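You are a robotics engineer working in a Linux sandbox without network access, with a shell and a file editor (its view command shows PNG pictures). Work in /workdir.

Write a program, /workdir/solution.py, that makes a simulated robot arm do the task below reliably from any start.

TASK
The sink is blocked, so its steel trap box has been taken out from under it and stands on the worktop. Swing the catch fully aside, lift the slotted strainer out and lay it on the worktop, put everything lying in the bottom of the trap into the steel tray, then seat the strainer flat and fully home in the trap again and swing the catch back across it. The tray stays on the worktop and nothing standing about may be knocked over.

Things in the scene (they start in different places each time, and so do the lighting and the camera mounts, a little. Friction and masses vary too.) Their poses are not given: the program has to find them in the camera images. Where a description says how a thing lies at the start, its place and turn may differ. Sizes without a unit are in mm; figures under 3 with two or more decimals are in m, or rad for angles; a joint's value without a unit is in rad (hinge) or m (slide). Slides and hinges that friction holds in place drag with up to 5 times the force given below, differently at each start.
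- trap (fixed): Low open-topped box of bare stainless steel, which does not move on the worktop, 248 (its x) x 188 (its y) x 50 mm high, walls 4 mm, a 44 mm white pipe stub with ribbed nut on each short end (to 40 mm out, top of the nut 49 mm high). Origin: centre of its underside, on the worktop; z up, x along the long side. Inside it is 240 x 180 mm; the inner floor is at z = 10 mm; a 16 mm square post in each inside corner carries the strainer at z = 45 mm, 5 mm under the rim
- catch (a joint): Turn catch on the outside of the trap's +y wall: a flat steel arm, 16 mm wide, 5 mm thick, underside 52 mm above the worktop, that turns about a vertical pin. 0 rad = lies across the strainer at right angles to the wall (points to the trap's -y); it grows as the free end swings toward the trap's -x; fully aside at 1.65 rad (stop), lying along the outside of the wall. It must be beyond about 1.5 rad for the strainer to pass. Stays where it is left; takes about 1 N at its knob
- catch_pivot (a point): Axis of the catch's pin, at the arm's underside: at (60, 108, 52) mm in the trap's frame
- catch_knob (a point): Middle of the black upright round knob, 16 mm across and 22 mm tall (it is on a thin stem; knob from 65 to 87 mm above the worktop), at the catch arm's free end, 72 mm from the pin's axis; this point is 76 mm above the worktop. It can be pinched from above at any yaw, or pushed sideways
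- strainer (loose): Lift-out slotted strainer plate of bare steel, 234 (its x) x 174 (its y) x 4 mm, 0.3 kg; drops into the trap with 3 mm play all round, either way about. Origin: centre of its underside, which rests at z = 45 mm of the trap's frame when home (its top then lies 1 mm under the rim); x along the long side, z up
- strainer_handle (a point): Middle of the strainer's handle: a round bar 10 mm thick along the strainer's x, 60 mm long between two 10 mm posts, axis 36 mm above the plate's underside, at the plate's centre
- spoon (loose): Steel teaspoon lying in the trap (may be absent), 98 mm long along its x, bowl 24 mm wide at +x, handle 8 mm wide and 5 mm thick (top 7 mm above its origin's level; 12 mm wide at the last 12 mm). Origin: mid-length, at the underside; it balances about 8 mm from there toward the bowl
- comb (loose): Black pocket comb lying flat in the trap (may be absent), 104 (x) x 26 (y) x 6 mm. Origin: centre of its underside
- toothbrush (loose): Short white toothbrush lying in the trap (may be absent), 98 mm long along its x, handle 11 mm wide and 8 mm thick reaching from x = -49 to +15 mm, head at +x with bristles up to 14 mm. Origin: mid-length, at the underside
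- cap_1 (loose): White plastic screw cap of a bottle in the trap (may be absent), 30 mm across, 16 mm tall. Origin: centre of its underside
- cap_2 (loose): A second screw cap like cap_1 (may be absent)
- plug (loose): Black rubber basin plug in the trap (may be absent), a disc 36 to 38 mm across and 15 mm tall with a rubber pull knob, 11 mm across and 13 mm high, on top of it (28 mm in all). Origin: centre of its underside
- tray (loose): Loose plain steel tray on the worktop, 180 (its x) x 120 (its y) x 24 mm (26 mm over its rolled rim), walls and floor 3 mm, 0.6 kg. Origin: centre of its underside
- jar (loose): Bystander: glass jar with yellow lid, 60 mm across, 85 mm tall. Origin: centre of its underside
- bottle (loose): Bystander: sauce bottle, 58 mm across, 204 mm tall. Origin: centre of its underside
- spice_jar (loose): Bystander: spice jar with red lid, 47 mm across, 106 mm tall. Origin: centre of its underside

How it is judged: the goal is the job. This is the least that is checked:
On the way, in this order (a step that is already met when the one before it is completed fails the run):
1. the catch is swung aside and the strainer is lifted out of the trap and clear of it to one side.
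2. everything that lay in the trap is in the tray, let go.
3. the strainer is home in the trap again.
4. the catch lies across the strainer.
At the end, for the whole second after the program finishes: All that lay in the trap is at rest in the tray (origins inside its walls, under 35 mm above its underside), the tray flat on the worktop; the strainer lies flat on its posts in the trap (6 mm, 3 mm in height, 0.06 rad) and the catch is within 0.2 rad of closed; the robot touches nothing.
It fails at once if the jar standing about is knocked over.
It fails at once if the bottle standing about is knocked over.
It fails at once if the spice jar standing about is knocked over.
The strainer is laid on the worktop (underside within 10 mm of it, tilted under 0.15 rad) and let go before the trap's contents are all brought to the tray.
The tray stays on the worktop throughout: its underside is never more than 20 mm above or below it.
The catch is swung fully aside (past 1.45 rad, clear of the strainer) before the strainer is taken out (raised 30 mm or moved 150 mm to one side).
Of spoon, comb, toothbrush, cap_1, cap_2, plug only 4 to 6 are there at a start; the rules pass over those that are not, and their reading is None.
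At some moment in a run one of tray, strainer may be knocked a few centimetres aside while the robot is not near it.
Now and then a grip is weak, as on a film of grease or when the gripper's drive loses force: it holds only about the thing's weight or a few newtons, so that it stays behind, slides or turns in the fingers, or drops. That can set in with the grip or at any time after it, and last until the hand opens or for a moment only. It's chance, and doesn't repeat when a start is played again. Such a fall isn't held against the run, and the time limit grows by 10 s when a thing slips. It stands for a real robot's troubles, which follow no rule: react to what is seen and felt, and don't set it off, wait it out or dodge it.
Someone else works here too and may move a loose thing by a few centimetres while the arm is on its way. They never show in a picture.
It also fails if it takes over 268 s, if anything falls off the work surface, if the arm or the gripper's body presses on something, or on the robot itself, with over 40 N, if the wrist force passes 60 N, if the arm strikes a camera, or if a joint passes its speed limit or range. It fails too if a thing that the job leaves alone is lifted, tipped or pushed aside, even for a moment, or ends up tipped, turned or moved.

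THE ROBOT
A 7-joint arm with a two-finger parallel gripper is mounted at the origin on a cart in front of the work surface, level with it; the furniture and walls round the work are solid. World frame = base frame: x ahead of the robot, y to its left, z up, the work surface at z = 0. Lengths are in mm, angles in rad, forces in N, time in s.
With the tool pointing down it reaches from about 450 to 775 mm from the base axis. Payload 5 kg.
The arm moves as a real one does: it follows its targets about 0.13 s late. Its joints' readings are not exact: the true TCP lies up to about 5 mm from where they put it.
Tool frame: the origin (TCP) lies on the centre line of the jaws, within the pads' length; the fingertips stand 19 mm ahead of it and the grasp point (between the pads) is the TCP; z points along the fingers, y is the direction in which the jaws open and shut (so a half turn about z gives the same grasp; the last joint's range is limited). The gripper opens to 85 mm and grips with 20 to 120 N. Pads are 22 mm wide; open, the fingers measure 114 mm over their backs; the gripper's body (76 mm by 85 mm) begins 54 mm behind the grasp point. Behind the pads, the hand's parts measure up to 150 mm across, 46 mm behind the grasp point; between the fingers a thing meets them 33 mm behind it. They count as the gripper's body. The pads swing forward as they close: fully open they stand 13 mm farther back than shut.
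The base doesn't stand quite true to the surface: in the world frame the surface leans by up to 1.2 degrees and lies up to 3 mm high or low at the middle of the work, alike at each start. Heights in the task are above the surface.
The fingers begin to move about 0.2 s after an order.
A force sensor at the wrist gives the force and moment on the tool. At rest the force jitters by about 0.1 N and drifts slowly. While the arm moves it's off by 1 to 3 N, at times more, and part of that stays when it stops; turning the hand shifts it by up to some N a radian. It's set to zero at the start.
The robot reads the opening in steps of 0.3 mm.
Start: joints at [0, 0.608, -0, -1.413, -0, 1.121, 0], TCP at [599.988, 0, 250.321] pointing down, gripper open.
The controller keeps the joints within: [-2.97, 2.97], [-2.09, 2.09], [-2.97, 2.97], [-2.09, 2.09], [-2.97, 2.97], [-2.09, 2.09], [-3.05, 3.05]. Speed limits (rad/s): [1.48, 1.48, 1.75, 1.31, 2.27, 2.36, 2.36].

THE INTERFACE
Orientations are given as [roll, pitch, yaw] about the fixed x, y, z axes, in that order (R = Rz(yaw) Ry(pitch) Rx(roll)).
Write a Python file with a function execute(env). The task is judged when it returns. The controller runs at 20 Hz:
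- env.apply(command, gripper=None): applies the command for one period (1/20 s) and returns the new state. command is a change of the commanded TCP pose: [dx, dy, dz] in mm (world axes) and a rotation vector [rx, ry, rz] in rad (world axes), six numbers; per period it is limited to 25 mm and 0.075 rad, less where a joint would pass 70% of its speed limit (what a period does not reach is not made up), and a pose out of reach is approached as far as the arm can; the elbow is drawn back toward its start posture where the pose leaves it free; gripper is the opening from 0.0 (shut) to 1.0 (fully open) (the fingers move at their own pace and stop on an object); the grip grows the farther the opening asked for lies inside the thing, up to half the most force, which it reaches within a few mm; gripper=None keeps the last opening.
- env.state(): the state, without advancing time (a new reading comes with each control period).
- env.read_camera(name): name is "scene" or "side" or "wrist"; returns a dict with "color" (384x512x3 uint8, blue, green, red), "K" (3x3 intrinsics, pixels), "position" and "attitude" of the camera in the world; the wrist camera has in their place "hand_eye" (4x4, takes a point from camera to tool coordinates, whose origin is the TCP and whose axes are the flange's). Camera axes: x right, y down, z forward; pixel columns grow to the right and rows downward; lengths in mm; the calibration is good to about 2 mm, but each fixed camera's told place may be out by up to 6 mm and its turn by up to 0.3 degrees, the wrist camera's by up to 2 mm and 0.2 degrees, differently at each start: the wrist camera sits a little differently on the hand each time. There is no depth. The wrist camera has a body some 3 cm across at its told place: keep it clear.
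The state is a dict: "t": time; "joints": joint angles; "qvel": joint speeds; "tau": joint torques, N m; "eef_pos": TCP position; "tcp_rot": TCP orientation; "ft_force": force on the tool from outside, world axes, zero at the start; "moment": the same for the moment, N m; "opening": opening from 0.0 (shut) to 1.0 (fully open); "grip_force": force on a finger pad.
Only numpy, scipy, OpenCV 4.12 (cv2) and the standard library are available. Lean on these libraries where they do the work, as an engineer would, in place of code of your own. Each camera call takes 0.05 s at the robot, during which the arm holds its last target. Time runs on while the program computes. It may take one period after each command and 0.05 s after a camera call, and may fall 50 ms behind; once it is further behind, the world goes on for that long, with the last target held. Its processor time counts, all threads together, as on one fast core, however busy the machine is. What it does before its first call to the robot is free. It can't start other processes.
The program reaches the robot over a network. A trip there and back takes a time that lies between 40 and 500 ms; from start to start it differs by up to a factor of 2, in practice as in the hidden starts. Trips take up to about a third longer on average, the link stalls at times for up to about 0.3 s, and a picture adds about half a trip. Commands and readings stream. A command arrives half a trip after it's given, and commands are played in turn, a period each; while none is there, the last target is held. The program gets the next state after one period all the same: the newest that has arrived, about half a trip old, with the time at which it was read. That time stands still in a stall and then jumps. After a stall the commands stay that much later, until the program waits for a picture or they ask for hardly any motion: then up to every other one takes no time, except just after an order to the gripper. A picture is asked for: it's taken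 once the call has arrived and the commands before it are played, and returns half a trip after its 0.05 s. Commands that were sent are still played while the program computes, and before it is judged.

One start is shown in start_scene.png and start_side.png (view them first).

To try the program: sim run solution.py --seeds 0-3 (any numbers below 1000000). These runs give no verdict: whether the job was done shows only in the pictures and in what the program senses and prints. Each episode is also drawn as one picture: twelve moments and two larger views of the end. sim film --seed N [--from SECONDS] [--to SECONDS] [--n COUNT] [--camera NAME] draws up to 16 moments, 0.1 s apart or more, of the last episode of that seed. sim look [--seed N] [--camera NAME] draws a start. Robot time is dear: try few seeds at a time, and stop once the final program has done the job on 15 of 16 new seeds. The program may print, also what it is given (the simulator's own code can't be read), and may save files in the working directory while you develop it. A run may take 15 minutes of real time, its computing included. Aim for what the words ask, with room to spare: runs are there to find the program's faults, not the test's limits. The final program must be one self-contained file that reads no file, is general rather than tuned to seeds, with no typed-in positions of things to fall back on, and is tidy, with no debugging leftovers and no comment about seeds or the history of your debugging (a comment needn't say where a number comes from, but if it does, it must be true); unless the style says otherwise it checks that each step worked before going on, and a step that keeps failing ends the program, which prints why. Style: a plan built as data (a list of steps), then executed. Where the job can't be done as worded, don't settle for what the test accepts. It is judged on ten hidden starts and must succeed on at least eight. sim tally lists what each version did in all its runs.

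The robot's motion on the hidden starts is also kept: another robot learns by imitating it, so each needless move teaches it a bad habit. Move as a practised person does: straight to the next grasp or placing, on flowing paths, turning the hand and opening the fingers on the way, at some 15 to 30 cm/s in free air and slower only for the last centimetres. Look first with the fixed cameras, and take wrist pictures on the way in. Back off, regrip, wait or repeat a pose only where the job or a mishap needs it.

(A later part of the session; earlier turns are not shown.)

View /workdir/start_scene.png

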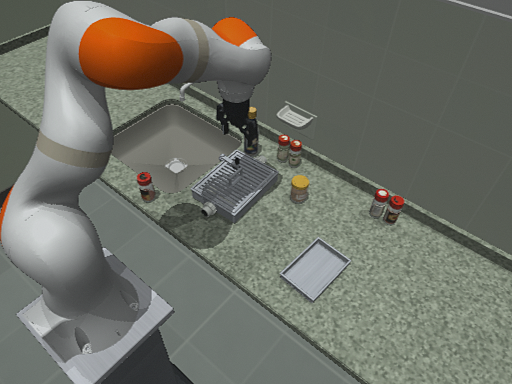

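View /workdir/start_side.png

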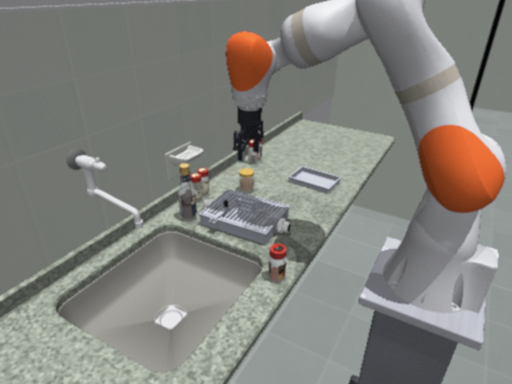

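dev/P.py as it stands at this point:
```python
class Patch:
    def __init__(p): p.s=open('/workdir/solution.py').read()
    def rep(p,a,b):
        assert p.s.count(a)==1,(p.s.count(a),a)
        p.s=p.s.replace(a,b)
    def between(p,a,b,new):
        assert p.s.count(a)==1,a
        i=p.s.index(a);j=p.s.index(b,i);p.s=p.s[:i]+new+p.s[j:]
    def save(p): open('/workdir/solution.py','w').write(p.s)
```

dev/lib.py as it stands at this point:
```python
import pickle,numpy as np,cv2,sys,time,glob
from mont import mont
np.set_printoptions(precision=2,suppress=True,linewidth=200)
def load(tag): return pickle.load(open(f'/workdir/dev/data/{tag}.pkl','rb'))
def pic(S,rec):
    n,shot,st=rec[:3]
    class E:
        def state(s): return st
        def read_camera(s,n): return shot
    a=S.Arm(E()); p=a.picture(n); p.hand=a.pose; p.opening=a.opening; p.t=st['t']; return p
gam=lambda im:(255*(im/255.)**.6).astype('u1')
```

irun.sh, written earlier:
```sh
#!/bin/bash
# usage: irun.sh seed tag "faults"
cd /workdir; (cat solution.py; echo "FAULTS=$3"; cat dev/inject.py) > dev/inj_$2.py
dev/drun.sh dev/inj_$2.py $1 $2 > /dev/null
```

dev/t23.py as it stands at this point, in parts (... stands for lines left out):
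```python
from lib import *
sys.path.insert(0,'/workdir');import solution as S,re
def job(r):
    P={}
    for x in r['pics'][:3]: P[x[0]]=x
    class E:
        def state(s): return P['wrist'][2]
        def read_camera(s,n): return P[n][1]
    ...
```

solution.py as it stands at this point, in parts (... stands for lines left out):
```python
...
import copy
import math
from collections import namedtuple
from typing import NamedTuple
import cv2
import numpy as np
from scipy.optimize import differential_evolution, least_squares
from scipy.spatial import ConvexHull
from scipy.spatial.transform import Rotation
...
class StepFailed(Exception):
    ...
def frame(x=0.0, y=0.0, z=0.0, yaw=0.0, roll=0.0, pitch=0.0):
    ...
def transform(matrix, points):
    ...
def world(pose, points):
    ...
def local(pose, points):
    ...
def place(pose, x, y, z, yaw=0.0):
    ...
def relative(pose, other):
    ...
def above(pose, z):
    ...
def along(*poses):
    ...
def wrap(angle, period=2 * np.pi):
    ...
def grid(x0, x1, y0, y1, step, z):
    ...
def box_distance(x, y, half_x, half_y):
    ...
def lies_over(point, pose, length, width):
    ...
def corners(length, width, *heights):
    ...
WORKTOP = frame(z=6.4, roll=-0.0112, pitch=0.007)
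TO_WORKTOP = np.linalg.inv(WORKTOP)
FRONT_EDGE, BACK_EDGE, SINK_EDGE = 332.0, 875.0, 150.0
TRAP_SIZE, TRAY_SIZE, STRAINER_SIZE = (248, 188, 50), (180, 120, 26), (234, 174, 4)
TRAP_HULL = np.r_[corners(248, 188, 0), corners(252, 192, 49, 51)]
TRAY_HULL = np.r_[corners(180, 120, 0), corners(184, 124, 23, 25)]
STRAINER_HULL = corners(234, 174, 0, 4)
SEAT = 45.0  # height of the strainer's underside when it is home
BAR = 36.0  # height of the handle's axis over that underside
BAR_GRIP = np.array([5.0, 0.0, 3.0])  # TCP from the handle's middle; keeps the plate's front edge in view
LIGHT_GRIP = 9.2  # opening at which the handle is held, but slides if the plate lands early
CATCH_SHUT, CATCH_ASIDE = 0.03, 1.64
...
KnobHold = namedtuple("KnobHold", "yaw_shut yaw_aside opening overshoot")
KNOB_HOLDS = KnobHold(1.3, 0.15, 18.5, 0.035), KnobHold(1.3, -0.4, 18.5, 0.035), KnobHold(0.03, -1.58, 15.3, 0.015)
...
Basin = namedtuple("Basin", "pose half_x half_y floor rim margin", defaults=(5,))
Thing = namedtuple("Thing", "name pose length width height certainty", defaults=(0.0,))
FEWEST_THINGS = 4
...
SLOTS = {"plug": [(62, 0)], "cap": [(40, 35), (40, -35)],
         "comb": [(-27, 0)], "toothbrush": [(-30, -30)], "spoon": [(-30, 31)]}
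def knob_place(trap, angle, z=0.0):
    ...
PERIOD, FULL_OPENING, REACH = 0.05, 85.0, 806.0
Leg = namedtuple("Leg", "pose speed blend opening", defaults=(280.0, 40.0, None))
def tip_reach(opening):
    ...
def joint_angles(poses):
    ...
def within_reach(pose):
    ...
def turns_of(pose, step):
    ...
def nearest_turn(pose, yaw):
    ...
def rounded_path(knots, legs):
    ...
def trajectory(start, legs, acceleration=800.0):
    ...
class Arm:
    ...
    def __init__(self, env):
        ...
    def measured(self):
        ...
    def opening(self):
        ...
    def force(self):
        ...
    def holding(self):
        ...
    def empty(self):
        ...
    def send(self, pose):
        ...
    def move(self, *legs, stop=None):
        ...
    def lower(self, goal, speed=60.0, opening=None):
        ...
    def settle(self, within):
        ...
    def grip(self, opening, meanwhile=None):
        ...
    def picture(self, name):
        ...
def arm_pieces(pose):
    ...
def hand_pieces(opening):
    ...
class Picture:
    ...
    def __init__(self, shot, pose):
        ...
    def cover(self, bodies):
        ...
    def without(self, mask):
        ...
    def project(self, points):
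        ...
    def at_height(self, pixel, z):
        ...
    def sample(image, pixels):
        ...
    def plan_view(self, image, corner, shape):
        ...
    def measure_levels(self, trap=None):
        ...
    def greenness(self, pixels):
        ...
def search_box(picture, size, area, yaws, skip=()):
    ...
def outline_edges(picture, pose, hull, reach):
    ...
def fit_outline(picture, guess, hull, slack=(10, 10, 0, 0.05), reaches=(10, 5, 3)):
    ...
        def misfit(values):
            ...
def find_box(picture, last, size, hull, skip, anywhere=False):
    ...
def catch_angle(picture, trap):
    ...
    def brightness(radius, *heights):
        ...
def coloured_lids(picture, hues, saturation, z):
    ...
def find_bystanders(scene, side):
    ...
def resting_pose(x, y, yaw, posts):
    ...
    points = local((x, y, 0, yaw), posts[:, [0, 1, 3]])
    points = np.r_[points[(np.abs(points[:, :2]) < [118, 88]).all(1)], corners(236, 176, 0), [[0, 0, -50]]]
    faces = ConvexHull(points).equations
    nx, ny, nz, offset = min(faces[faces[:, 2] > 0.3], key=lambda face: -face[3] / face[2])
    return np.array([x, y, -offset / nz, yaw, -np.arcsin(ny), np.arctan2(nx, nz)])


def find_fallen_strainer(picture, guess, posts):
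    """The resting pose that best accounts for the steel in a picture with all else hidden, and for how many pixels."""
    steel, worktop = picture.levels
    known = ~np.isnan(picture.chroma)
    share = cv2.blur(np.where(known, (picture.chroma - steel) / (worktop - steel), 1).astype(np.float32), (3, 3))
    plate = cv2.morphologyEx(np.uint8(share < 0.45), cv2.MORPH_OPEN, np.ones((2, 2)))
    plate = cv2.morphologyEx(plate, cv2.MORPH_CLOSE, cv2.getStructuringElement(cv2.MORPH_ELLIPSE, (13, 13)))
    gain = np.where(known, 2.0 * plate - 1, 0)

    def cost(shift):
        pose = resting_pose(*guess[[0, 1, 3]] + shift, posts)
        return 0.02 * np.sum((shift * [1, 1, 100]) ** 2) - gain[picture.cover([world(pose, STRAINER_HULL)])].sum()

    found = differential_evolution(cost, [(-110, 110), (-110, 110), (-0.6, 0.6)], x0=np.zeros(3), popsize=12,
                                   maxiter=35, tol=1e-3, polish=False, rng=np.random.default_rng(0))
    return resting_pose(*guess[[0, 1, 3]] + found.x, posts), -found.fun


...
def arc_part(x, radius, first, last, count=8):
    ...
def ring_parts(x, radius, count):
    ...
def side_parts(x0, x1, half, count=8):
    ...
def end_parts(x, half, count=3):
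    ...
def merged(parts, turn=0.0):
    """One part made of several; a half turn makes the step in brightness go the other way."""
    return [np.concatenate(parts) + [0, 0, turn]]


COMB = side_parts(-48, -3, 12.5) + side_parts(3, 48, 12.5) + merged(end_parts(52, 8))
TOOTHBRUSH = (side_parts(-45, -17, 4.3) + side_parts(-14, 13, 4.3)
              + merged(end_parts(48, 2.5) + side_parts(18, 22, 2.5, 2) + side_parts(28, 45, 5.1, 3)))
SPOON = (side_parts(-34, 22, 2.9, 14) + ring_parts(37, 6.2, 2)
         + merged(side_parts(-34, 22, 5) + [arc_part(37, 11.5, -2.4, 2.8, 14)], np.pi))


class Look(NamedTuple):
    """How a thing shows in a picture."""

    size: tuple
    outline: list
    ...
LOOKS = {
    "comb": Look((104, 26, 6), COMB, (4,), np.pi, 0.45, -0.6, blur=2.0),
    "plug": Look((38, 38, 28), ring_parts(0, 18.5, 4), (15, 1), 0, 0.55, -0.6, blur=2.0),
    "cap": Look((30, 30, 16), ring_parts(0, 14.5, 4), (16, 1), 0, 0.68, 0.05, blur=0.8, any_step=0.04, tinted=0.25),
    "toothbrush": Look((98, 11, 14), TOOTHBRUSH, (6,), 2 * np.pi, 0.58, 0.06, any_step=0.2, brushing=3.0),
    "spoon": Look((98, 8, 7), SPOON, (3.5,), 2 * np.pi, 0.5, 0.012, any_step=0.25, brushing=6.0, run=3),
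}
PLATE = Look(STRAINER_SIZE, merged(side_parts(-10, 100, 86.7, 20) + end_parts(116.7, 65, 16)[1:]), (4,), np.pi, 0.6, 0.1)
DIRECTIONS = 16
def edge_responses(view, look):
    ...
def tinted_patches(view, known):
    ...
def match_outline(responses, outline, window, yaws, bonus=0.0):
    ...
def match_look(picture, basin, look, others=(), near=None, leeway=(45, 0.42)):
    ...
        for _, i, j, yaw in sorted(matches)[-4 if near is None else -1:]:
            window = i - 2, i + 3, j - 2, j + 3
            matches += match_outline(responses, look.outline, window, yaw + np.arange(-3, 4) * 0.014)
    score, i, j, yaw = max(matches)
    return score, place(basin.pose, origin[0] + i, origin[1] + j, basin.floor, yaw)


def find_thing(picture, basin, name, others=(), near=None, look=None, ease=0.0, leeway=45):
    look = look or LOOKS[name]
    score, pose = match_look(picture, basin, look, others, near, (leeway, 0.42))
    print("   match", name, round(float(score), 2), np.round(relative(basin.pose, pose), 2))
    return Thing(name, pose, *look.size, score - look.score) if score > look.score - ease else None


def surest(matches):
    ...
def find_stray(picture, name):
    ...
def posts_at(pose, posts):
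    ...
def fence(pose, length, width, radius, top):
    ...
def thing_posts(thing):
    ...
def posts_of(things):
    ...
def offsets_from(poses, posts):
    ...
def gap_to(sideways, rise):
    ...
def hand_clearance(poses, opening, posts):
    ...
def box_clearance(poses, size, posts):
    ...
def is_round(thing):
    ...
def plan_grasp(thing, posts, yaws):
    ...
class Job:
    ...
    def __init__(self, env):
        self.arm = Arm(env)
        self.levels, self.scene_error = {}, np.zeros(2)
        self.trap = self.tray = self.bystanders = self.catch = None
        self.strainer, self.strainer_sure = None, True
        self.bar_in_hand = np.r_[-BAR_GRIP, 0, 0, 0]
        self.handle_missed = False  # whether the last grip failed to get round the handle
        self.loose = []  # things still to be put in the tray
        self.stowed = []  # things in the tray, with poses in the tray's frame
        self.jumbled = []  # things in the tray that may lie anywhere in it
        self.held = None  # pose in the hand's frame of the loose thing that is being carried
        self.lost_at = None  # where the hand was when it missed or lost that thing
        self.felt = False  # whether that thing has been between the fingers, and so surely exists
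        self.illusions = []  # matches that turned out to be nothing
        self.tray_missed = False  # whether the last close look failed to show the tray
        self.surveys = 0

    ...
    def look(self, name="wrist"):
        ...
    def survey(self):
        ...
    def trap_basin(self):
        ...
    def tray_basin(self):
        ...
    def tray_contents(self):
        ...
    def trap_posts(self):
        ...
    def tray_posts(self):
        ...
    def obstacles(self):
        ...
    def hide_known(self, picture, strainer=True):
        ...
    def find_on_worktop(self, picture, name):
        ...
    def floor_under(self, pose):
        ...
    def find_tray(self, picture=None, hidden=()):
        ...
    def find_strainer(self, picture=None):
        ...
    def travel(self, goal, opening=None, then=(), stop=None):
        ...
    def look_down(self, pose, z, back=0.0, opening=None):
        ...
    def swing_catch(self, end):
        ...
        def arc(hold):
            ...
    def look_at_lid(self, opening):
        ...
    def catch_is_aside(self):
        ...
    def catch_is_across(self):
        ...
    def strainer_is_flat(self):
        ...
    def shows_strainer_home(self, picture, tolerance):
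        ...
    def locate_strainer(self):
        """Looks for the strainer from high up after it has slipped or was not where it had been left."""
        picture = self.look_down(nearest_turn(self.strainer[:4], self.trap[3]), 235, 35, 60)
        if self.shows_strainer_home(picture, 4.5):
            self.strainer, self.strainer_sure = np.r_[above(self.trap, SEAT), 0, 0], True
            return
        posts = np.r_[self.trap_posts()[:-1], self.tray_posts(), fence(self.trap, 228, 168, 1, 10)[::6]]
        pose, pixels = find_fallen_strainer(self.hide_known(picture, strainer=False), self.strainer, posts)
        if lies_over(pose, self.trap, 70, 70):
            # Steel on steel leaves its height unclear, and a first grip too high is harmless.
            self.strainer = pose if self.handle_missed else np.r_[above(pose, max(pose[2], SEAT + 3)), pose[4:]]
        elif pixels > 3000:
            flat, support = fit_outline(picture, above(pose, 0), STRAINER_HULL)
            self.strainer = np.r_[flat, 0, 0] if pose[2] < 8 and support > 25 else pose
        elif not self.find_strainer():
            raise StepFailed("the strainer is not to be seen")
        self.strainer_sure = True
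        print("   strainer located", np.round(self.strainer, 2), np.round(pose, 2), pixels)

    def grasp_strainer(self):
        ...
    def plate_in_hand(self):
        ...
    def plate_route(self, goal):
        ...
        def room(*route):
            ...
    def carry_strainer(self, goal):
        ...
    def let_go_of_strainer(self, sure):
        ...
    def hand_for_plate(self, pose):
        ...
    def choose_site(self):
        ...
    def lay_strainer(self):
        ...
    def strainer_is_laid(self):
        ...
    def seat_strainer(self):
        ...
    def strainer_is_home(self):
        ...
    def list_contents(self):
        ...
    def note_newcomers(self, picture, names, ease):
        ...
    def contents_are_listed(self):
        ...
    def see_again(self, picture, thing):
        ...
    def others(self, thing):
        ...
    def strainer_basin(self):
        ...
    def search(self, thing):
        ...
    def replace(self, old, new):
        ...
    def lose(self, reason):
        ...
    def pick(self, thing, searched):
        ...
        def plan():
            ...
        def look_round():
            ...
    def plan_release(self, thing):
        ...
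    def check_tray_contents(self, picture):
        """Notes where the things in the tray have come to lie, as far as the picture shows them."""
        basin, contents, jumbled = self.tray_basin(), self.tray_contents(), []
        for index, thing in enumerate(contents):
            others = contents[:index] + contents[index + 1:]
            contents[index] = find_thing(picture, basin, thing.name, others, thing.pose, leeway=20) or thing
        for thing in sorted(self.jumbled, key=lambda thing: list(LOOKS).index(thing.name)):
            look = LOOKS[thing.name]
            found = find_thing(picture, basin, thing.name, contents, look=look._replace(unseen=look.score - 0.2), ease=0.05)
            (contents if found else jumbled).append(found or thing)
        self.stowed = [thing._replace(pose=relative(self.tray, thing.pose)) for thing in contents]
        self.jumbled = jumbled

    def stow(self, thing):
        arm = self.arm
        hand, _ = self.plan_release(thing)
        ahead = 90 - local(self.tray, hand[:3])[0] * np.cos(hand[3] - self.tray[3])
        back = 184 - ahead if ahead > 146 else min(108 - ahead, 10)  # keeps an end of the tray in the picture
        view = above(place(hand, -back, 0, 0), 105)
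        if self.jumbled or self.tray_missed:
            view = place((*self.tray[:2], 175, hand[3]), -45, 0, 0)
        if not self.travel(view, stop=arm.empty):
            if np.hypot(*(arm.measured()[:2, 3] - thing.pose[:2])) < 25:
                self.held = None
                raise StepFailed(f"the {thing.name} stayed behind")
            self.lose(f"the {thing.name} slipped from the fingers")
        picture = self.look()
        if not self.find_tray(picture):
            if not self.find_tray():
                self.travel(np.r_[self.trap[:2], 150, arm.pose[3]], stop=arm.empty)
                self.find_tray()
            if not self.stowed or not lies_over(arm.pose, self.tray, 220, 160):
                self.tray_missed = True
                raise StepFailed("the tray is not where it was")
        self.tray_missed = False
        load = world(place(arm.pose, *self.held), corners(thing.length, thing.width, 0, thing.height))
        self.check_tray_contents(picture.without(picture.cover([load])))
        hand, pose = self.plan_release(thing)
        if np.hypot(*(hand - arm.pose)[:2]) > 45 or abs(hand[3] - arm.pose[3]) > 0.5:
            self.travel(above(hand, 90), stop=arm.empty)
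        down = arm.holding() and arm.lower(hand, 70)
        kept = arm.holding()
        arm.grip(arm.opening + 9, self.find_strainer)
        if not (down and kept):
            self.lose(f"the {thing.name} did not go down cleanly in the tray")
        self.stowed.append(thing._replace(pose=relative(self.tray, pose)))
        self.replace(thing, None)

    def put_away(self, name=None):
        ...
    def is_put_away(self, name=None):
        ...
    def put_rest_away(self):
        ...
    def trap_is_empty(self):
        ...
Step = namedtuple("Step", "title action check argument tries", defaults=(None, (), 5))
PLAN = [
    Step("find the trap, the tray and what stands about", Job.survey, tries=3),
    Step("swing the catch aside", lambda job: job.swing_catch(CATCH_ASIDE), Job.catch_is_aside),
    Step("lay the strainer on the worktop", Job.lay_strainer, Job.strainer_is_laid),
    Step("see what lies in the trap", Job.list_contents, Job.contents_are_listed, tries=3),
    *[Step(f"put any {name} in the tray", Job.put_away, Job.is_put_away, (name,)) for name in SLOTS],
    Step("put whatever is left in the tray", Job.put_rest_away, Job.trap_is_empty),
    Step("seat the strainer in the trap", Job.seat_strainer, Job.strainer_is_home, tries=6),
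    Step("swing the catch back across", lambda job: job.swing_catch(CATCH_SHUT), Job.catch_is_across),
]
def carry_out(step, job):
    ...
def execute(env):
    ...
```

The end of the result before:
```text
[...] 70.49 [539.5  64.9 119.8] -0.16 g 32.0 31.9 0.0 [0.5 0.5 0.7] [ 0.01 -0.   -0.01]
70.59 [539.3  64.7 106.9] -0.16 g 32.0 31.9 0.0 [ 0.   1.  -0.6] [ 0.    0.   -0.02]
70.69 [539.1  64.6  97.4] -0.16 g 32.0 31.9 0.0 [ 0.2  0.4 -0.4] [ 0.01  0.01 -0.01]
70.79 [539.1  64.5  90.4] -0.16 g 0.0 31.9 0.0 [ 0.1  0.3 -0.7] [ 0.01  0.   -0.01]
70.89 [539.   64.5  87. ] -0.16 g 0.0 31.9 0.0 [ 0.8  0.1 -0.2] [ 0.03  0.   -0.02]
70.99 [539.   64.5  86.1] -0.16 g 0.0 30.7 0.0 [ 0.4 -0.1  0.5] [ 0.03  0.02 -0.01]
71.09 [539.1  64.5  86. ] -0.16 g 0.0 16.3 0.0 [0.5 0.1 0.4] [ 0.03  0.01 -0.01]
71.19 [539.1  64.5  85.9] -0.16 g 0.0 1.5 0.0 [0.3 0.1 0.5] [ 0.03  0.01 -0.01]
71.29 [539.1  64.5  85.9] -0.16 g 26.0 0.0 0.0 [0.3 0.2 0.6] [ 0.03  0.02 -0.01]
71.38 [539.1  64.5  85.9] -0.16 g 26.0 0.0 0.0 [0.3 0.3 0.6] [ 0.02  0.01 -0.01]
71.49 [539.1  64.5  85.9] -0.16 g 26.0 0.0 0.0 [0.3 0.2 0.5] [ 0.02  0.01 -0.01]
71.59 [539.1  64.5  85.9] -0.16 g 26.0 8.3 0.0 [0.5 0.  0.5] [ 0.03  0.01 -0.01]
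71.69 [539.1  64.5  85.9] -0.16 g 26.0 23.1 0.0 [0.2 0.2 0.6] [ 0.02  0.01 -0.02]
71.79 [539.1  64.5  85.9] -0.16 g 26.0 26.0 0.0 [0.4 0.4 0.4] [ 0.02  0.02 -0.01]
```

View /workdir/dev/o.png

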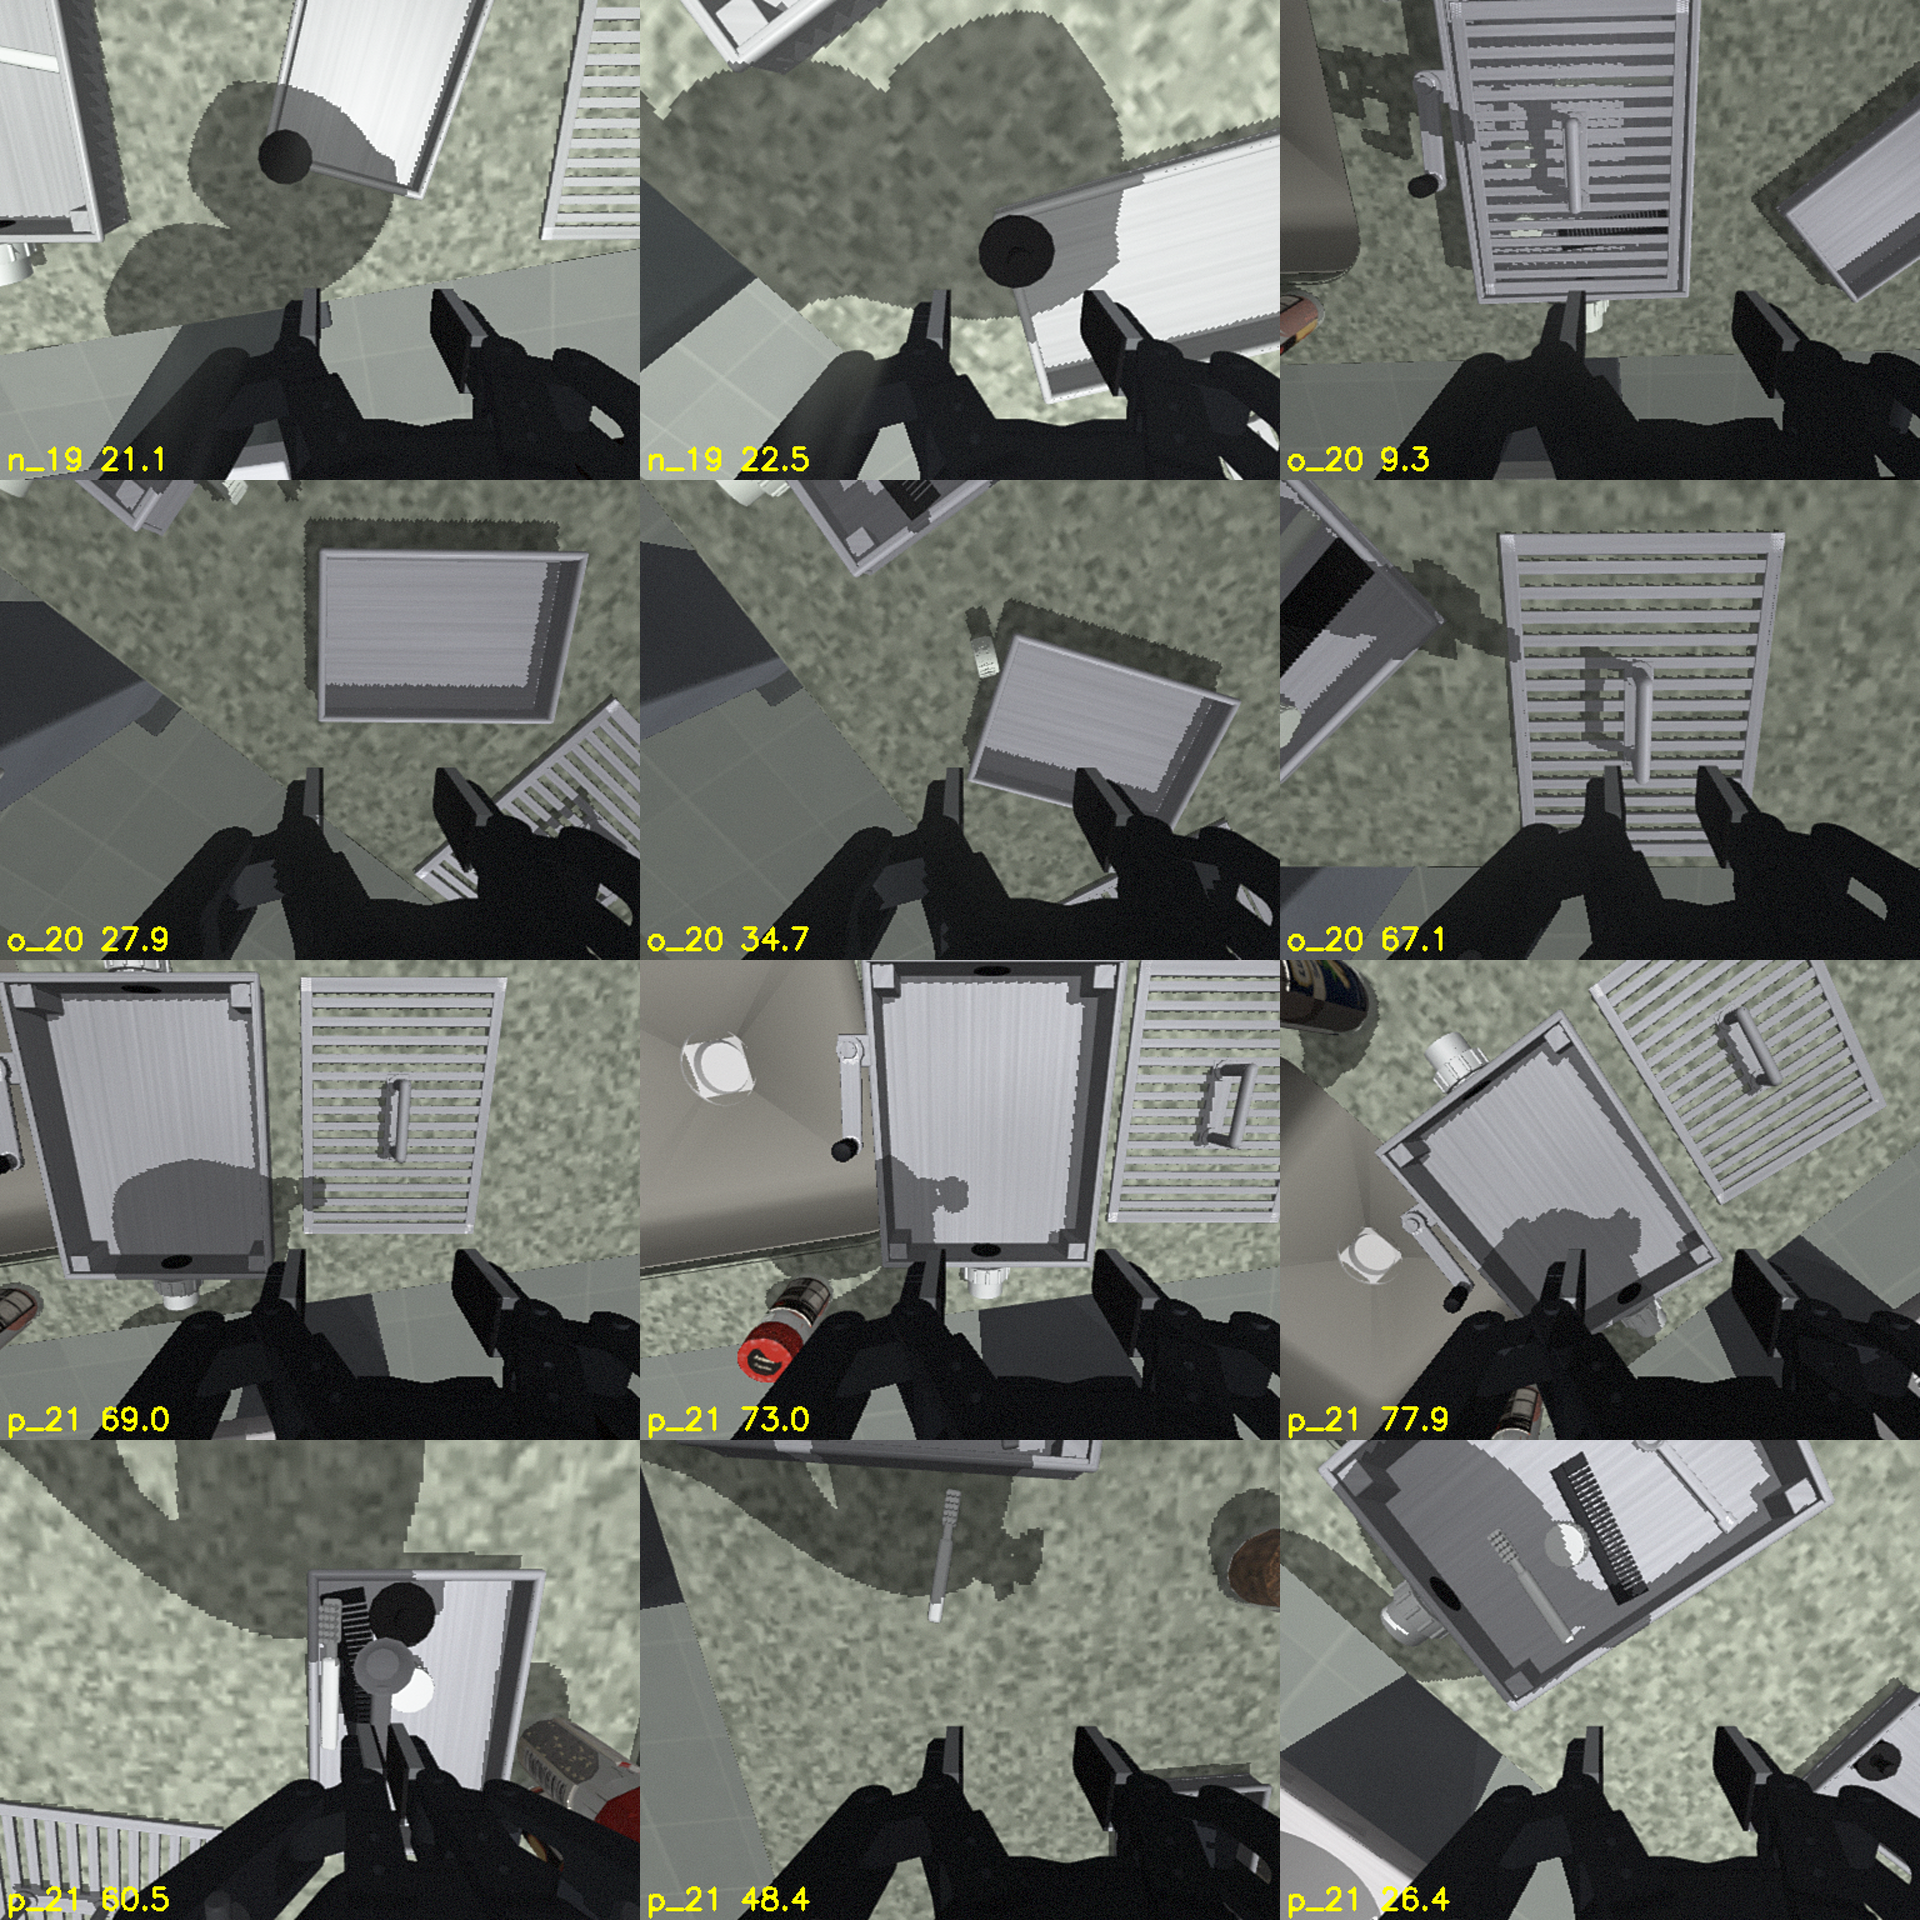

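```bash
cd /workdir/dev && python3 - <<'E'
from P import *
p=Patch();rep=p.rep;between=p.between
between("def find_fallen_strainer(","    def cost(shift)",'''def plate_pixels(picture):
    """1 where a picture shows slotted steel, -1 where it shows worktop, 0 where it says nothing."""
    steel, worktop = picture.levels
    known = ~np.isnan(picture.chroma)
    share = cv2.blur(np.where(known, (picture.chroma - steel) / (worktop - steel), 1).astype(np.float32), (3, 3))
    plate = cv2.morphologyEx(np.uint8(share < 0.45), cv2.MORPH_OPEN, np.ones((2, 2)))
    plate = cv2.morphologyEx(plate, cv2.MORPH_CLOSE, cv2.getStructuringElement(cv2.MORPH_ELLIPSE, (13, 13)))
    return np.where(known, 2.0 * plate - 1, 0)


def find_fallen_strainer(picture, gain, guess, posts):
    """The resting pose near the guess that covers the most plate pixels, and their net number."""

''')
between("        picture = self.look_down(nearest_turn(self.strainer[:4], self.trap[3]), 235","        if lies_over(pose, self.trap, 70, 70)",'''        picture = self.look_down(nearest_turn(self.strainer[:4], self.trap[3]), 235, 35, 60)
        self.find_tray(picture)
        gain = plate_pixels(self.hide_known(picture, strainer=False))
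        if np.sum(gain > 0) < 4000 and not self.handle_missed and self.shows_strainer_home(picture, 4.5):
            self.strainer, self.strainer_sure = np.r_[above(self.trap, SEAT), 0, 0], True
            return
        posts = np.r_[self.trap_posts()[:-1], self.tray_posts(), fence(self.trap, 228, 168, 1, 10)[::6]]
        pose, pixels = find_fallen_strainer(picture, gain, self.strainer, posts)
''')
p.save()
E
cat > t30.py <<'E'
from lib import *
sys.path.insert(0,'/workdir');import solution as S
exec(open('t23.py').read().split('rng=')[0].split('import solution as S,re')[1])
for tag,t in (('o_20',9.3),('o_20',13.3),('i_9',8.8),('h_8',9.7),('f_1',9.5),('g_2',9.4),('p_21',69),('p_21',73)):
    r=load(tag);j=job(r);j.catch=1.63;rec=min([p for p in r['pics'] if p[0]=='wrist'],key=lambda p:abs(p[2]['t']-t));p=pic(S,rec);p.levels=j.levels['wrist']
    j.find_tray(p);print(tag,t,(S.plate_pixels(j.hide_known(p,False))>0).sum())
E
python3 t30.py; cd ..; dev/irun.sh 22 q "{('bar',1):('ease',0),('bar',2):('ease',0)}";  grep -vE "grasp|LOG|match|release|eased|shift|gripped|done: (put|find|see|swing the catch as)" dev/out_q.txt; awk 'length>120{print FILENAME":"NR": "length}' solution.py | wc -l
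```

```text
   tray shift False [-19.04  16.66   0.     0.01]
o_20 9.3 0
   tray shift False [-18.77  16.73   0.     0.01]
o_20 13.3 0
i_9 8.8 0
   tray shift False [ 1.8  -0.52  0.    0.  ]
h_8 9.7 0
   tray shift False [2.69 0.01 0.   0.01]
f_1 9.5 1830
g_2 9.4 22896
p_21 69 29866
p_21 73 26235
seed 22: ran (61.46 s, 0.92 s of it while the program computed)
  peaks (forces smoothed over 0.04 s; joint_speed as a share of its limit): {'wrist_N': 20.99, 'joint_speed': 0.57}
  printed:
       catch 1.62
       site [ 488.    -196.       0.       0.066] [72.103 50.765 32.269]
       in hand [-5.47  -0.032 -3.436  0.001  0.008 -0.004] 72
      INJECT bar 9.0 [ 493. -194.   95.]
       strainer located [ 488.12 -196.14    0.      0.07    0.      0.  ] [ 486.58 -197.35    0.      0.07    0.     -0.  ] 30201.929891143423
    11.1 s, done: lay the strainer on the worktop
       in hand [-5.177  0.122 -5.104  0.003 -0.001 -0.003] 52
      INJECT bar 54.1 [536.  23. 152.]
       catch 1.606
       home 0.97 [ 0.     2.    45.    -0.008] -0.0
    55.2 s, done: seat the strainer in the trap
       catch 0.052
    60.1 s, done: swing the catch back across
seed 22 drawn, picture: /workdir/pics/film_75_22.png
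1 run
11
```

```bash
cd /workdir && cp solution.py dev/sol_debug.py && python3 - <<'E'
import re
s=open('solution.py').read()
s=re.sub(r'^ *print\("   .*\n','',s,flags=re.M)
s=re.sub(r'^ *np\.set_printoptions.*\n','',s,flags=re.M)
open('solution.py','w').write(s)
E
grep -n "print" solution.py; awk 'length>120{print NR": "$0}' solution.py; python3 -m pyflakes solution.py 2>&1 | head; sed -n '1105,1195p' solution.py
```

```text
1454:        print(f"{job.arm.state['t']:.1f} s, {step.title}: {reason}")
1463:            print(f"Giving up: could not {step.title}: {reason}")
1465:        print(f"{job.arm.state['t']:.1f} s, done: {step.title}")
324:     finger = [(10, gap + 3, gap + 17, tip - 14), (12, gap - 1, gap + 18, tip - 41), (16, gap / 2 - 2, gap + 8, tip - 60)]
627: PLATE = Look(STRAINER_SIZE, merged(side_parts(-10, 100, 86.7, 20) + end_parts(116.7, 65, 16)[1:]), (4,), np.pi, 0.6, 0.1)
925:                   knob_place(self.trap, self.catch) + corners(22, 22, 55, 89), world(self.tray, corners(190, 130, 0, 28))]
926:         bodies += [corners(2 * radius + 12, 2 * radius + 12, 0, top + 4) + [x, y, 0] for x, y, radius, top in self.bystanders]
1095:             return box_clearance(along(*route) - [0, 0, hang + 15, 0], np.add(STRAINER_SIZE, [10, 0, 0]), self.bystanders).min()
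1114:         legs = [Leg(above(arm.pose, arm.pose[2] + 12), 70), Leg(route[0], 200, 16)] if route[0][2] > arm.pose[2] + 14 else [Leg(route[0])]
1117:         carried = not self.handle_missed and arm.move(*legs, stop=lambda: arm.empty() or np.linalg.norm(arm.force - rest) > 25)
1123:         pose, support = fit_outline(picture, self.bar_in_hand, STRAINER_HULL - [0, 0, BAR], (8, 2, 8, 0.01, 0.1, 0.1), (14, 6, 3))
1154:         cost = (from_trap + 80 * np.abs(sites[:, 3] - self.trap[3]) + 250 * (box_clearance(sites, STRAINER_SIZE, lane) < 0)
1262:                 found = surest([find_thing(picture, self.trap_basin(), name, others), self.find_on_worktop(picture, name),
1361:             found = find_thing(picture, basin, thing.name, contents, look=look._replace(unseen=look.score - 0.2), ease=0.05)
                if room(*route) > wanted:
                    return route
        raise StepFailed("there is no free way for the strainer")

    def carry_strainer(self, goal):
        """Takes the strainer to a hand pose and sees there how it sits in the fingers; False if that is unclear."""
        arm, route = self.arm, self.plate_route(goal)
        arm.grip(0)
        self.handle_missed = not 6.5 < arm.opening < 11
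        legs = [Leg(above(arm.pose, arm.pose[2] + 12), 70), Leg(route[0], 200, 16)] if route[0][2] > arm.pose[2] + 14 else [Leg(route[0])]
        legs += [Leg(pose, 250, 35) for pose in route[1:]] + [Leg(goal, 200)] * int(route[-1][2] > goal[2] + 1)
        rest = arm.force
        carried = not self.handle_missed and arm.move(*legs, stop=lambda: arm.empty() or np.linalg.norm(arm.force - rest) > 25)
        picture = self.look() if carried else None
        if not carried or arm.empty():
            self.let_go_of_strainer(sure=False)
            raise StepFailed("the strainer did not come along in the fingers")
        picture.pose = np.linalg.inv(frame(*arm.pose)) @ picture.pose
        pose, support = fit_outline(picture, self.bar_in_hand, STRAINER_HULL - [0, 0, BAR], (8, 2, 8, 0.01, 0.1, 0.1), (14, 6, 3))
        seen = support > 1  # the two long edges are enough
        if seen:
            pose[2] = min(pose[2], self.bar_in_hand[2])  # it can only have slid down
            self.bar_in_hand = pose
        return seen

    def let_go_of_strainer(self, sure):
        plate = self.plate_in_hand()
        self.strainer = np.r_[place((*self.arm.measured()[:3, 3], self.arm.pose[3]), *plate[:4]), 0, 0]
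        self.strainer_sure = sure and self.arm.holding()
        self.strainer[2] = SEAT * lies_over(self.strainer, self.trap, 248, 188)
        self.arm.grip(26)

    def hand_for_plate(self, pose):
        """The hand pose that brings the held strainer to a level pose."""
        yaw = pose[3] - self.bar_in_hand[3]
        return place((pose[0], pose[1], pose[2] + BAR, yaw), *-self.bar_in_hand[:3])

    def choose_site(self):
        """The nearest free piece of worktop with room to spare, if it can be off the way from trap to tray."""
        sites = np.stack(np.meshgrid(np.arange(400, 680, 8), np.arange(-700, 0, 8), 0,
                                     self.trap[3] + np.arange(-1.4, 1.41, 0.2)), -1).reshape(-1, 4)
        cos, sin = np.abs(np.cos(sites[:, 3])), np.abs(np.sin(sites[:, 3]))
        reach, edge = np.hypot(sites[:, 0], sites[:, 1]), sites[:, 0] - 117 * cos - 87 * sin - FRONT_EDGE
        from_trap, from_tray = (np.hypot(*(sites[:, :2] - pose[:2]).T) for pose in (self.trap, self.tray))
        keep = (reach > 470) & (reach < 790) & (edge > -35) & (from_trap > 190) & (from_tray > 155)
        sites, reach, edge, from_trap = sites[keep], reach[keep], edge[keep], from_trap[keep]
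        gaps = np.array([box_clearance(sites, STRAINER_SIZE, posts)
                         for posts in (self.tray_posts()[::2], self.bystanders, self.trap_posts()[::2])])
        lane = np.c_[along(self.trap, self.tray)[:, :2], np.full((14, 2), 20)]
        cost = (from_trap + 80 * np.abs(sites[:, 3] - self.trap[3]) + 250 * (box_clearance(sites, STRAINER_SIZE, lane) < 0)
                + 12 * np.maximum([[45], [50], [25]] - gaps, 0).sum(0) + 30 * np.maximum(24 - gaps, 0).sum(0)
                + 4 * np.maximum(15 - edge, 0) + 4 * np.maximum(FRONT_EDGE + 105 - sites[:, 0], 0)
                + 4 * np.maximum(reach - 735, 0) + 8 * np.maximum(reach - 765, 0))
        cost[gaps.min(0) < 8] = np.inf
        if not np.isfinite(cost).any():
            raise StepFailed("there is no free place for the strainer")
        return sites[cost.argmin()]

    def lay_strainer(self):
        arm = self.arm
        if arm.empty():
            self.grasp_strainer()
        self.find_tray()
        site = self.choose_site()
        hang = -world(self.plate_in_hand(), STRAINER_HULL)[:, 2].min()
        seen = self.carry_strainer(above(self.hand_for_plate(site), hang + 48))
        self.find_tray(hidden=[world(arm.pose, world(self.plate_in_hand(), STRAINER_HULL))])
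        if box_clearance(site, STRAINER_SIZE, self.tray_posts())[0] < 6:
            raise StepFailed("the tray has been pushed under the strainer")
        level = seen and np.abs(self.bar_in_hand[4:]).max() < 0.03
        goal = above(arm.pose, self.hand_for_plate(above(site, 1.0))[2])
        down = arm.lower(goal, 50 if level else 25, LIGHT_GRIP)
        if not down and arm.holding() and arm.pose[2] > goal[2] + 22:
            self.carry_strainer(above(self.hand_for_plate(self.trap), 150))  # clears the scene camera's view
            raise StepFailed("something is in the way under the strainer")
        self.let_go_of_strainer(sure=down and level)

    def strainer_is_laid(self):
        if not self.strainer_sure:
            self.locate_strainer()
        return self.strainer_is_flat()

    def seat_strainer(self):
        arm = self.arm
        if arm.empty():
            self.grasp_strainer()
        hover = above(self.hand_for_plate(self.trap), 150)
        if (np.abs(self.bar_in_hand[4:]).max() > 0.08 or not self.carry_strainer(hover)
                or np.abs(self.bar_in_hand[4:]).max() > 0.08):
            self.lay_strainer()
            raise StepFailed("the strainer sat crooked in the fingers and was laid down for a new grip")
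```

```bash
cd /workdir/dev && python3 - <<'E'
from P import *
p=Patch();rep=p.rep;between=p.between
rep("(12, gap - 1, gap + 18, tip - 41), (16,","(12, gap - 1, gap + 18, tip - 41),\n              (16,")
rep("PLATE = Look(STRAINER_SIZE, merged(side_parts(-10, 100, 86.7, 20) + end_parts(116.7, 65, 16)[1:]), (4,), np.pi, 0.6, 0.1)",
    "PLATE = Look(STRAINER_SIZE, PLATE_EDGES, (4,), np.pi, 0.6, 0.1)")
rep("14)], np.pi))\n","14)], np.pi))\nPLATE_EDGES = merged(side_parts(-10, 100, 86.7, 20) + end_parts(116.7, 65, 16)[1:])\n")
rep("corners(22, 22, 55, 89), world(self.tray","corners(22, 22, 55, 89),\n                  world(self.tray")
rep("+ [x, y, 0] for x, y, radius, top in self.bystanders]","+ [x, y, 0]\n                   for x, y, radius, top in self.bystanders]")
rep('''            return box_clearance(along(*route) - [0, 0, hang + 15, 0], np.add(STRAINER_SIZE, [10, 0, 0]), self.bystanders).min()
''','''            plates = along(*route) - [0, 0, hang + 15, 0]
            return box_clearance(plates, np.add(STRAINER_SIZE, [10, 0, 0]), self.bystanders).min()
''')
between("        legs = [Leg(above(arm.pose, arm.pose[2] + 12), 70)","        picture = self.look() if carried",'''        legs = [Leg(route[0])]
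        if route[0][2] > arm.pose[2] + 14:
            legs = [Leg(above(arm.pose, arm.pose[2] + 12), 70), Leg(route[0], 200, 16)]
        legs += [Leg(pose, 250, 35) for pose in route[1:]] + [Leg(goal, 200)] * int(route[-1][2] > goal[2] + 1)
        rest = arm.force
        carried = not self.handle_missed and arm.move(
            *legs, stop=lambda: arm.empty() or np.linalg.norm(arm.force - rest) > 25)
''')
rep("STRAINER_HULL - [0, 0, BAR], (8, 2, 8, 0.01, 0.1, 0.1), (14, 6, 3))","STRAINER_HULL - [0, 0, BAR],\n                                    slack=(8, 2, 8, 0.01, 0.1, 0.1), reaches=(14, 6, 3))")
rep("self.trap[3]) + 250 * (box_clearance(sites, STRAINER_SIZE, lane) < 0)","self.trap[3])\n                + 250 * (box_clearance(sites, STRAINER_SIZE, lane) < 0)")
rep("name, others), self.find_on_worktop(picture, name),","name, others),\n                                self.find_on_worktop(picture, name),")
rep('''            look = LOOKS[thing.name]
            found = find_thing(picture, basin, thing.name, contents, look=look._replace(unseen=look.score - 0.2), ease=0.05)
''','''            lenient = LOOKS[thing.name]._replace(unseen=LOOKS[thing.name].score - 0.2)
            found = find_thing(picture, basin, thing.name, contents, look=lenient, ease=0.05)
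''')
rep("        self.surveys = 0\n","        self.surveys = 0  # how often the whole open trap has been looked over\n")
rep('''    def stow(self, thing):
''','''    def stow(self, thing):
        """Carries the held thing to the tray, checks where the tray and its contents are, and lets go."""
''')
rep('''ease=0.0, leeway=45):
''','''ease=0.0, leeway=45):
    """The best match as a Thing, or None if it falls short of the needed score by more than ease."""
''')
p.save()
E
cd ..; awk 'length>120{print NR": "$0}' solution.py; python3 -c "import solution"; python3 - <<'E'
import ast,re
s=open('/workdir/solution.py').read();t=ast.parse(s)
for n in ast.walk(t):
    if isinstance(n,(ast.FunctionDef,ast.ClassDef)) and len(re.findall(r'\b'+n.name+r'\b',s))<2: print('unused',n.name)
for n in set(re.findall(r'\b[A-Z_]{4,}\b',s)):
    if len(re.findall(r'\b'+n+r'\b',s))<2: print('const',n)
E
sed -n '1,135p;222,335p' solution.py
```

```text
unused execute
const WARP_INVERSE_MAP
const CC_STAT_AREA
const CC_STAT_WIDTH
const RETR_EXTERNAL
const CHAIN_APPROX_SIMPLE
const TM_CCORR
const BORDER_CONSTANT
"""Empties a sink trap: catch aside, strainer out, contents into the tray, strainer home, catch across.

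Everything is planned in the worktop's frame (z = 0 on the worktop; mm and rad). A pose is
(x, y, z, yaw), with (roll, pitch) added for a tilted thing. The hand always points straight at the
worktop; its jaws open along its y and its camera looks ahead along its x. PLAN, at the end of the
file, lists the steps.
"""
import copy
import math
from collections import namedtuple
from typing import NamedTuple

import cv2
import numpy as np
from scipy.optimize import differential_evolution, least_squares
from scipy.spatial import ConvexHull
from scipy.spatial.transform import Rotation

cv2.setNumThreads(1)


class StepFailed(Exception):
    pass


# ---------------------------------------------------------------- geometry


def frame(x=0.0, y=0.0, z=0.0, yaw=0.0, roll=0.0, pitch=0.0):
    matrix = np.eye(4)
    matrix[:3, :3] = Rotation.from_euler("xyz", [roll, pitch, yaw]).as_matrix()
    matrix[:3, 3] = x, y, z
    return matrix


def transform(matrix, points):
    return np.asarray(points, float) @ matrix[:3, :3].T + matrix[:3, 3]


def world(pose, points):
    return transform(frame(*pose), points)


def local(pose, points):
    return transform(np.linalg.inv(frame(*pose)), points)


def place(pose, x, y, z, yaw=0.0):
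    """The pose that has these coordinates in the frame of another pose."""
    return np.r_[world(pose, [x, y, z]), pose[3] + yaw]


def relative(pose, other):
    """The inverse of place()."""
    return np.r_[local(pose, other[:3]), other[3] - pose[3]]


def above(pose, z):
    return np.array([pose[0], pose[1], z, pose[3]])


def along(*poses):
    return np.concatenate([np.linspace(a, b, 14) for a, b in zip(poses, poses[1:])])


def wrap(angle, period=2 * np.pi):
    return (angle + period / 2) % period - period / 2


def grid(x0, x1, y0, y1, step, z):
    x, y = np.meshgrid(np.arange(x0, x1, step), np.arange(y0, y1, step), indexing="ij")
    return np.stack([x, y, np.full(x.shape, z)], -1).astype(float)


def box_distance(x, y, half_x, half_y):
    """Signed distance of points from a centred rectangle."""
    x, y = np.abs(x) - half_x, np.abs(y) - half_y
    return np.hypot(np.maximum(x, 0), np.maximum(y, 0)) + np.minimum(np.maximum(x, y), 0)


def lies_over(point, pose, length, width):
    return box_distance(*local(pose[:4], point[:3])[:2], length / 2, width / 2) < 0


def corners(length, width, *heights):
    return np.array([[a * length / 2, b * width / 2, z] for z in heights
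                     for a, b in ((1, 1), (-1, 1), (-1, -1), (1, -1))])


# ---------------------------------------------------------------- the workplace and its things

# How the worktop lies under the robot's base, measured by touching it with the fingertips.
WORKTOP = frame(z=6.4, roll=-0.0112, pitch=0.007)
TO_WORKTOP = np.linalg.inv(WORKTOP)
FRONT_EDGE, BACK_EDGE, SINK_EDGE = 332.0, 875.0, 150.0

TRAP_SIZE, TRAY_SIZE, STRAINER_SIZE = (248, 188, 50), (180, 120, 26), (234, 174, 4)
TRAP_HULL = np.r_[corners(248, 188, 0), corners(252, 192, 49, 51)]
TRAY_HULL = np.r_[corners(180, 120, 0), corners(184, 124, 23, 25)]
STRAINER_HULL = corners(234, 174, 0, 4)
SEAT = 45.0  # height of the strainer's underside when it is home
BAR = 36.0  # height of the handle's axis over that underside
BAR_GRIP = np.array([5.0, 0.0, 3.0])  # TCP from the handle's middle; keeps the plate's front edge in view
LIGHT_GRIP = 9.2  # opening at which the handle is held, but slides if the plate lands early

CATCH_SHUT, CATCH_ASIDE = 0.03, 1.64
# Ways to hold the knob, the hand turning with the catch: loosely from ahead and behind or, where that has no room,
# pinched from the sides. The overshoot takes up the play.
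KnobHold = namedtuple("KnobHold", "yaw_shut yaw_aside opening overshoot")
KNOB_HOLDS = KnobHold(1.3, 0.15, 18.5, 0.035), KnobHold(1.3, -0.4, 18.5, 0.035), KnobHold(0.03, -1.58, 15.3, 0.015)

# A flat place that small things can lie on: half sizes inside, heights of floor and rim, and how near to its
# walls the middle of a thing is looked for.
Basin = namedtuple("Basin", "pose half_x half_y floor rim margin", defaults=(5,))
Thing = namedtuple("Thing", "name pose length width height certainty", defaults=(0.0,))

FEWEST_THINGS = 4
# Where each thing goes, in the tray's frame; the long ones lie along its x.
SLOTS = {"plug": [(62, 0)], "cap": [(40, 35), (40, -35)],
         "comb": [(-27, 0)], "toothbrush": [(-30, -30)], "spoon": [(-30, 31)]}


def knob_place(trap, angle, z=0.0):
    angle = np.asarray(angle, float)
    return world(trap, np.stack([60 - 72 * np.sin(angle), 108 - 72 * np.cos(angle), z + 0 * angle], -1))


# ---------------------------------------------------------------- motion

PERIOD, FULL_OPENING, REACH = 0.05, 85.0, 806.0
Leg = namedtuple("Leg", "pose speed blend opening", defaults=(280.0, 40.0, None))


def tip_reach(opening):
    """How far the fingertips stand ahead of the TCP; they swing back as the hand opens."""
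        self.target = self.measured()
        self.pose = np.r_[self.target[:3, 3], np.arctan2(self.target[1, 0], self.target[0, 0])]
        self.ordered = FULL_OPENING

    def measured(self):
        roll, pitch, yaw = self.state["tcp_rot"]
        return TO_WORKTOP @ frame(*self.state["eef_pos"], yaw, roll, pitch)

    @property
    def opening(self):
        return self.state["opening"] * FULL_OPENING

    @property
    def force(self):
        return np.array(self.state["ft_force"], float)

    def holding(self):
        return self.opening > 2.5 if self.ordered == 0 else self.state["grip_force"] > 0.3

    def empty(self):
        return not self.holding()

    def send(self, pose):
        goal = frame(*pose, roll=np.pi)
        turn = Rotation.from_matrix(goal[:3, :3] @ self.target[:3, :3].T).as_rotvec()
        shift = goal[:3, 3] - self.target[:3, 3]
        command = np.r_[WORKTOP[:3, :3] @ shift, WORKTOP[:3, :3] @ turn]
        self.state = self.env.apply(command, self.ordered / FULL_OPENING)
        self.target, self.pose = goal, np.array(pose, float)

    def move(self, *legs, stop=None):
        """Follows the legs in one motion; returns False if stop() ended it early."""
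        for pose, index in zip(*trajectory(self.pose, legs)):
            if legs[index].opening is not None:
                self.ordered = legs[index].opening
            self.send(pose)
            if stop and stop():
                return False
        return True

    def lower(self, goal, speed=60.0, opening=None):
        """Down to the goal, slowly at the end. Backs off and returns False if it meets something or loses its load."""
        rest, loaded = self.force, self.holding()
        legs = [Leg(above(goal, goal[2] + rise), pace, 20, opening) for rise, pace in ((30, 220), (12, 160))
                if self.pose[2] > goal[2] + rise + 5]
        if self.move(*legs, Leg(goal, speed, 0, opening),
                     stop=lambda: np.linalg.norm(self.force - rest) > 14 or (loaded and self.empty())):
            return True
        clear = self.measured()[2, 3] + 4
        while self.pose[2] < clear:
            self.send(above(self.pose, min(self.pose[2] + 9, clear)))
        return False

    def settle(self, within):
        for _ in range(20):
            if np.linalg.norm(self.measured()[:3, 3] - self.pose[:3]) < within:
                return
            self.send(self.pose)
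        self.target = self.measured()  # the controller has cut a command short

    def grip(self, opening, meanwhile=None):
        """Orders an opening and waits until the fingers have got there or stopped on a thing."""
        start, began = self.opening, self.state["t"]
        self.ordered = opening
        if meanwhile:
            self.send(self.pose)
            meanwhile()
        for _ in range(40):
            before, then = self.opening, self.state["t"]
            self.send(self.pose)
            under_way = abs(self.opening - start) > 2 or self.state["t"] > began + 0.7
            stopped = self.state["t"] > then + 0.03 and abs(self.opening - before) < 0.5
            if abs(self.opening - opening) < 1 or (under_way and stopped):
                break
        return self.opening

    def picture(self, name):
        if name == "wrist":
            self.settle(3.0)
        shot = self.env.read_camera(name)
        self.state = self.env.state()
        if name != "wrist":
            roll, pitch, yaw = shot["attitude"]
            return Picture(shot, TO_WORKTOP @ frame(*shot["position"], yaw, roll, pitch))
        tool = self.measured()
        picture = Picture(shot, tool @ np.asarray(shot["hand_eye"]))
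        return picture.without(picture.cover(transform(tool, piece) for piece in hand_pieces(self.opening)))


def arm_pieces(pose):
    """Convex pieces that together cover the whole arm when the hand is at this pose."""
    base, shoulder, _, _ = joint_angles(pose)[0]
    elbow = [420 * np.sin(shoulder) * np.cos(base), 420 * np.sin(shoulder) * np.sin(base), 360 + 420 * np.cos(shoulder)]
    joints = [pose[:3] + [0, 0, 80], pose[:3] + [0, 0, 290], elbow, [0, 0, 360]]
    cube = corners(190, 190, -105, 105)
    return [np.r_[cube + one, cube + other] for one, other in zip(joints, joints[1:])]


def hand_pieces(opening):
    """Convex pieces, in the tool frame, that together cover the hand as the wrist camera sees it."""
    gap, tip = opening / 2, tip_reach(opening)
    pad = [(12, gap - 1.5, gap + 8.5, tip + 1), (13, gap - 1.5, gap + 10, tip - 40)]
    finger = [(10, gap + 3, gap + 17, tip - 14), (12, gap - 1, gap + 18, tip - 41),
              (16, gap / 2 - 2, gap + 8, tip - 60)]
    links = [(11, gap + 5, gap + 36, tip - 45), (12, 0, 80, -90), (15, 0, 30, -52)]
    return [np.array([[a * x, side * y, z] for x, y0, y1, z in piece for y in (y0, y1) for a in (-1, 1)])
            for piece in (pad, finger, links) for side in (-1, 1)]


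# ---------------------------------------------------------------- seeing the large things


class Picture:
    """A camera image with its pose. Chroma (greenness) tells steel from worktop in light and shade alike."""
```

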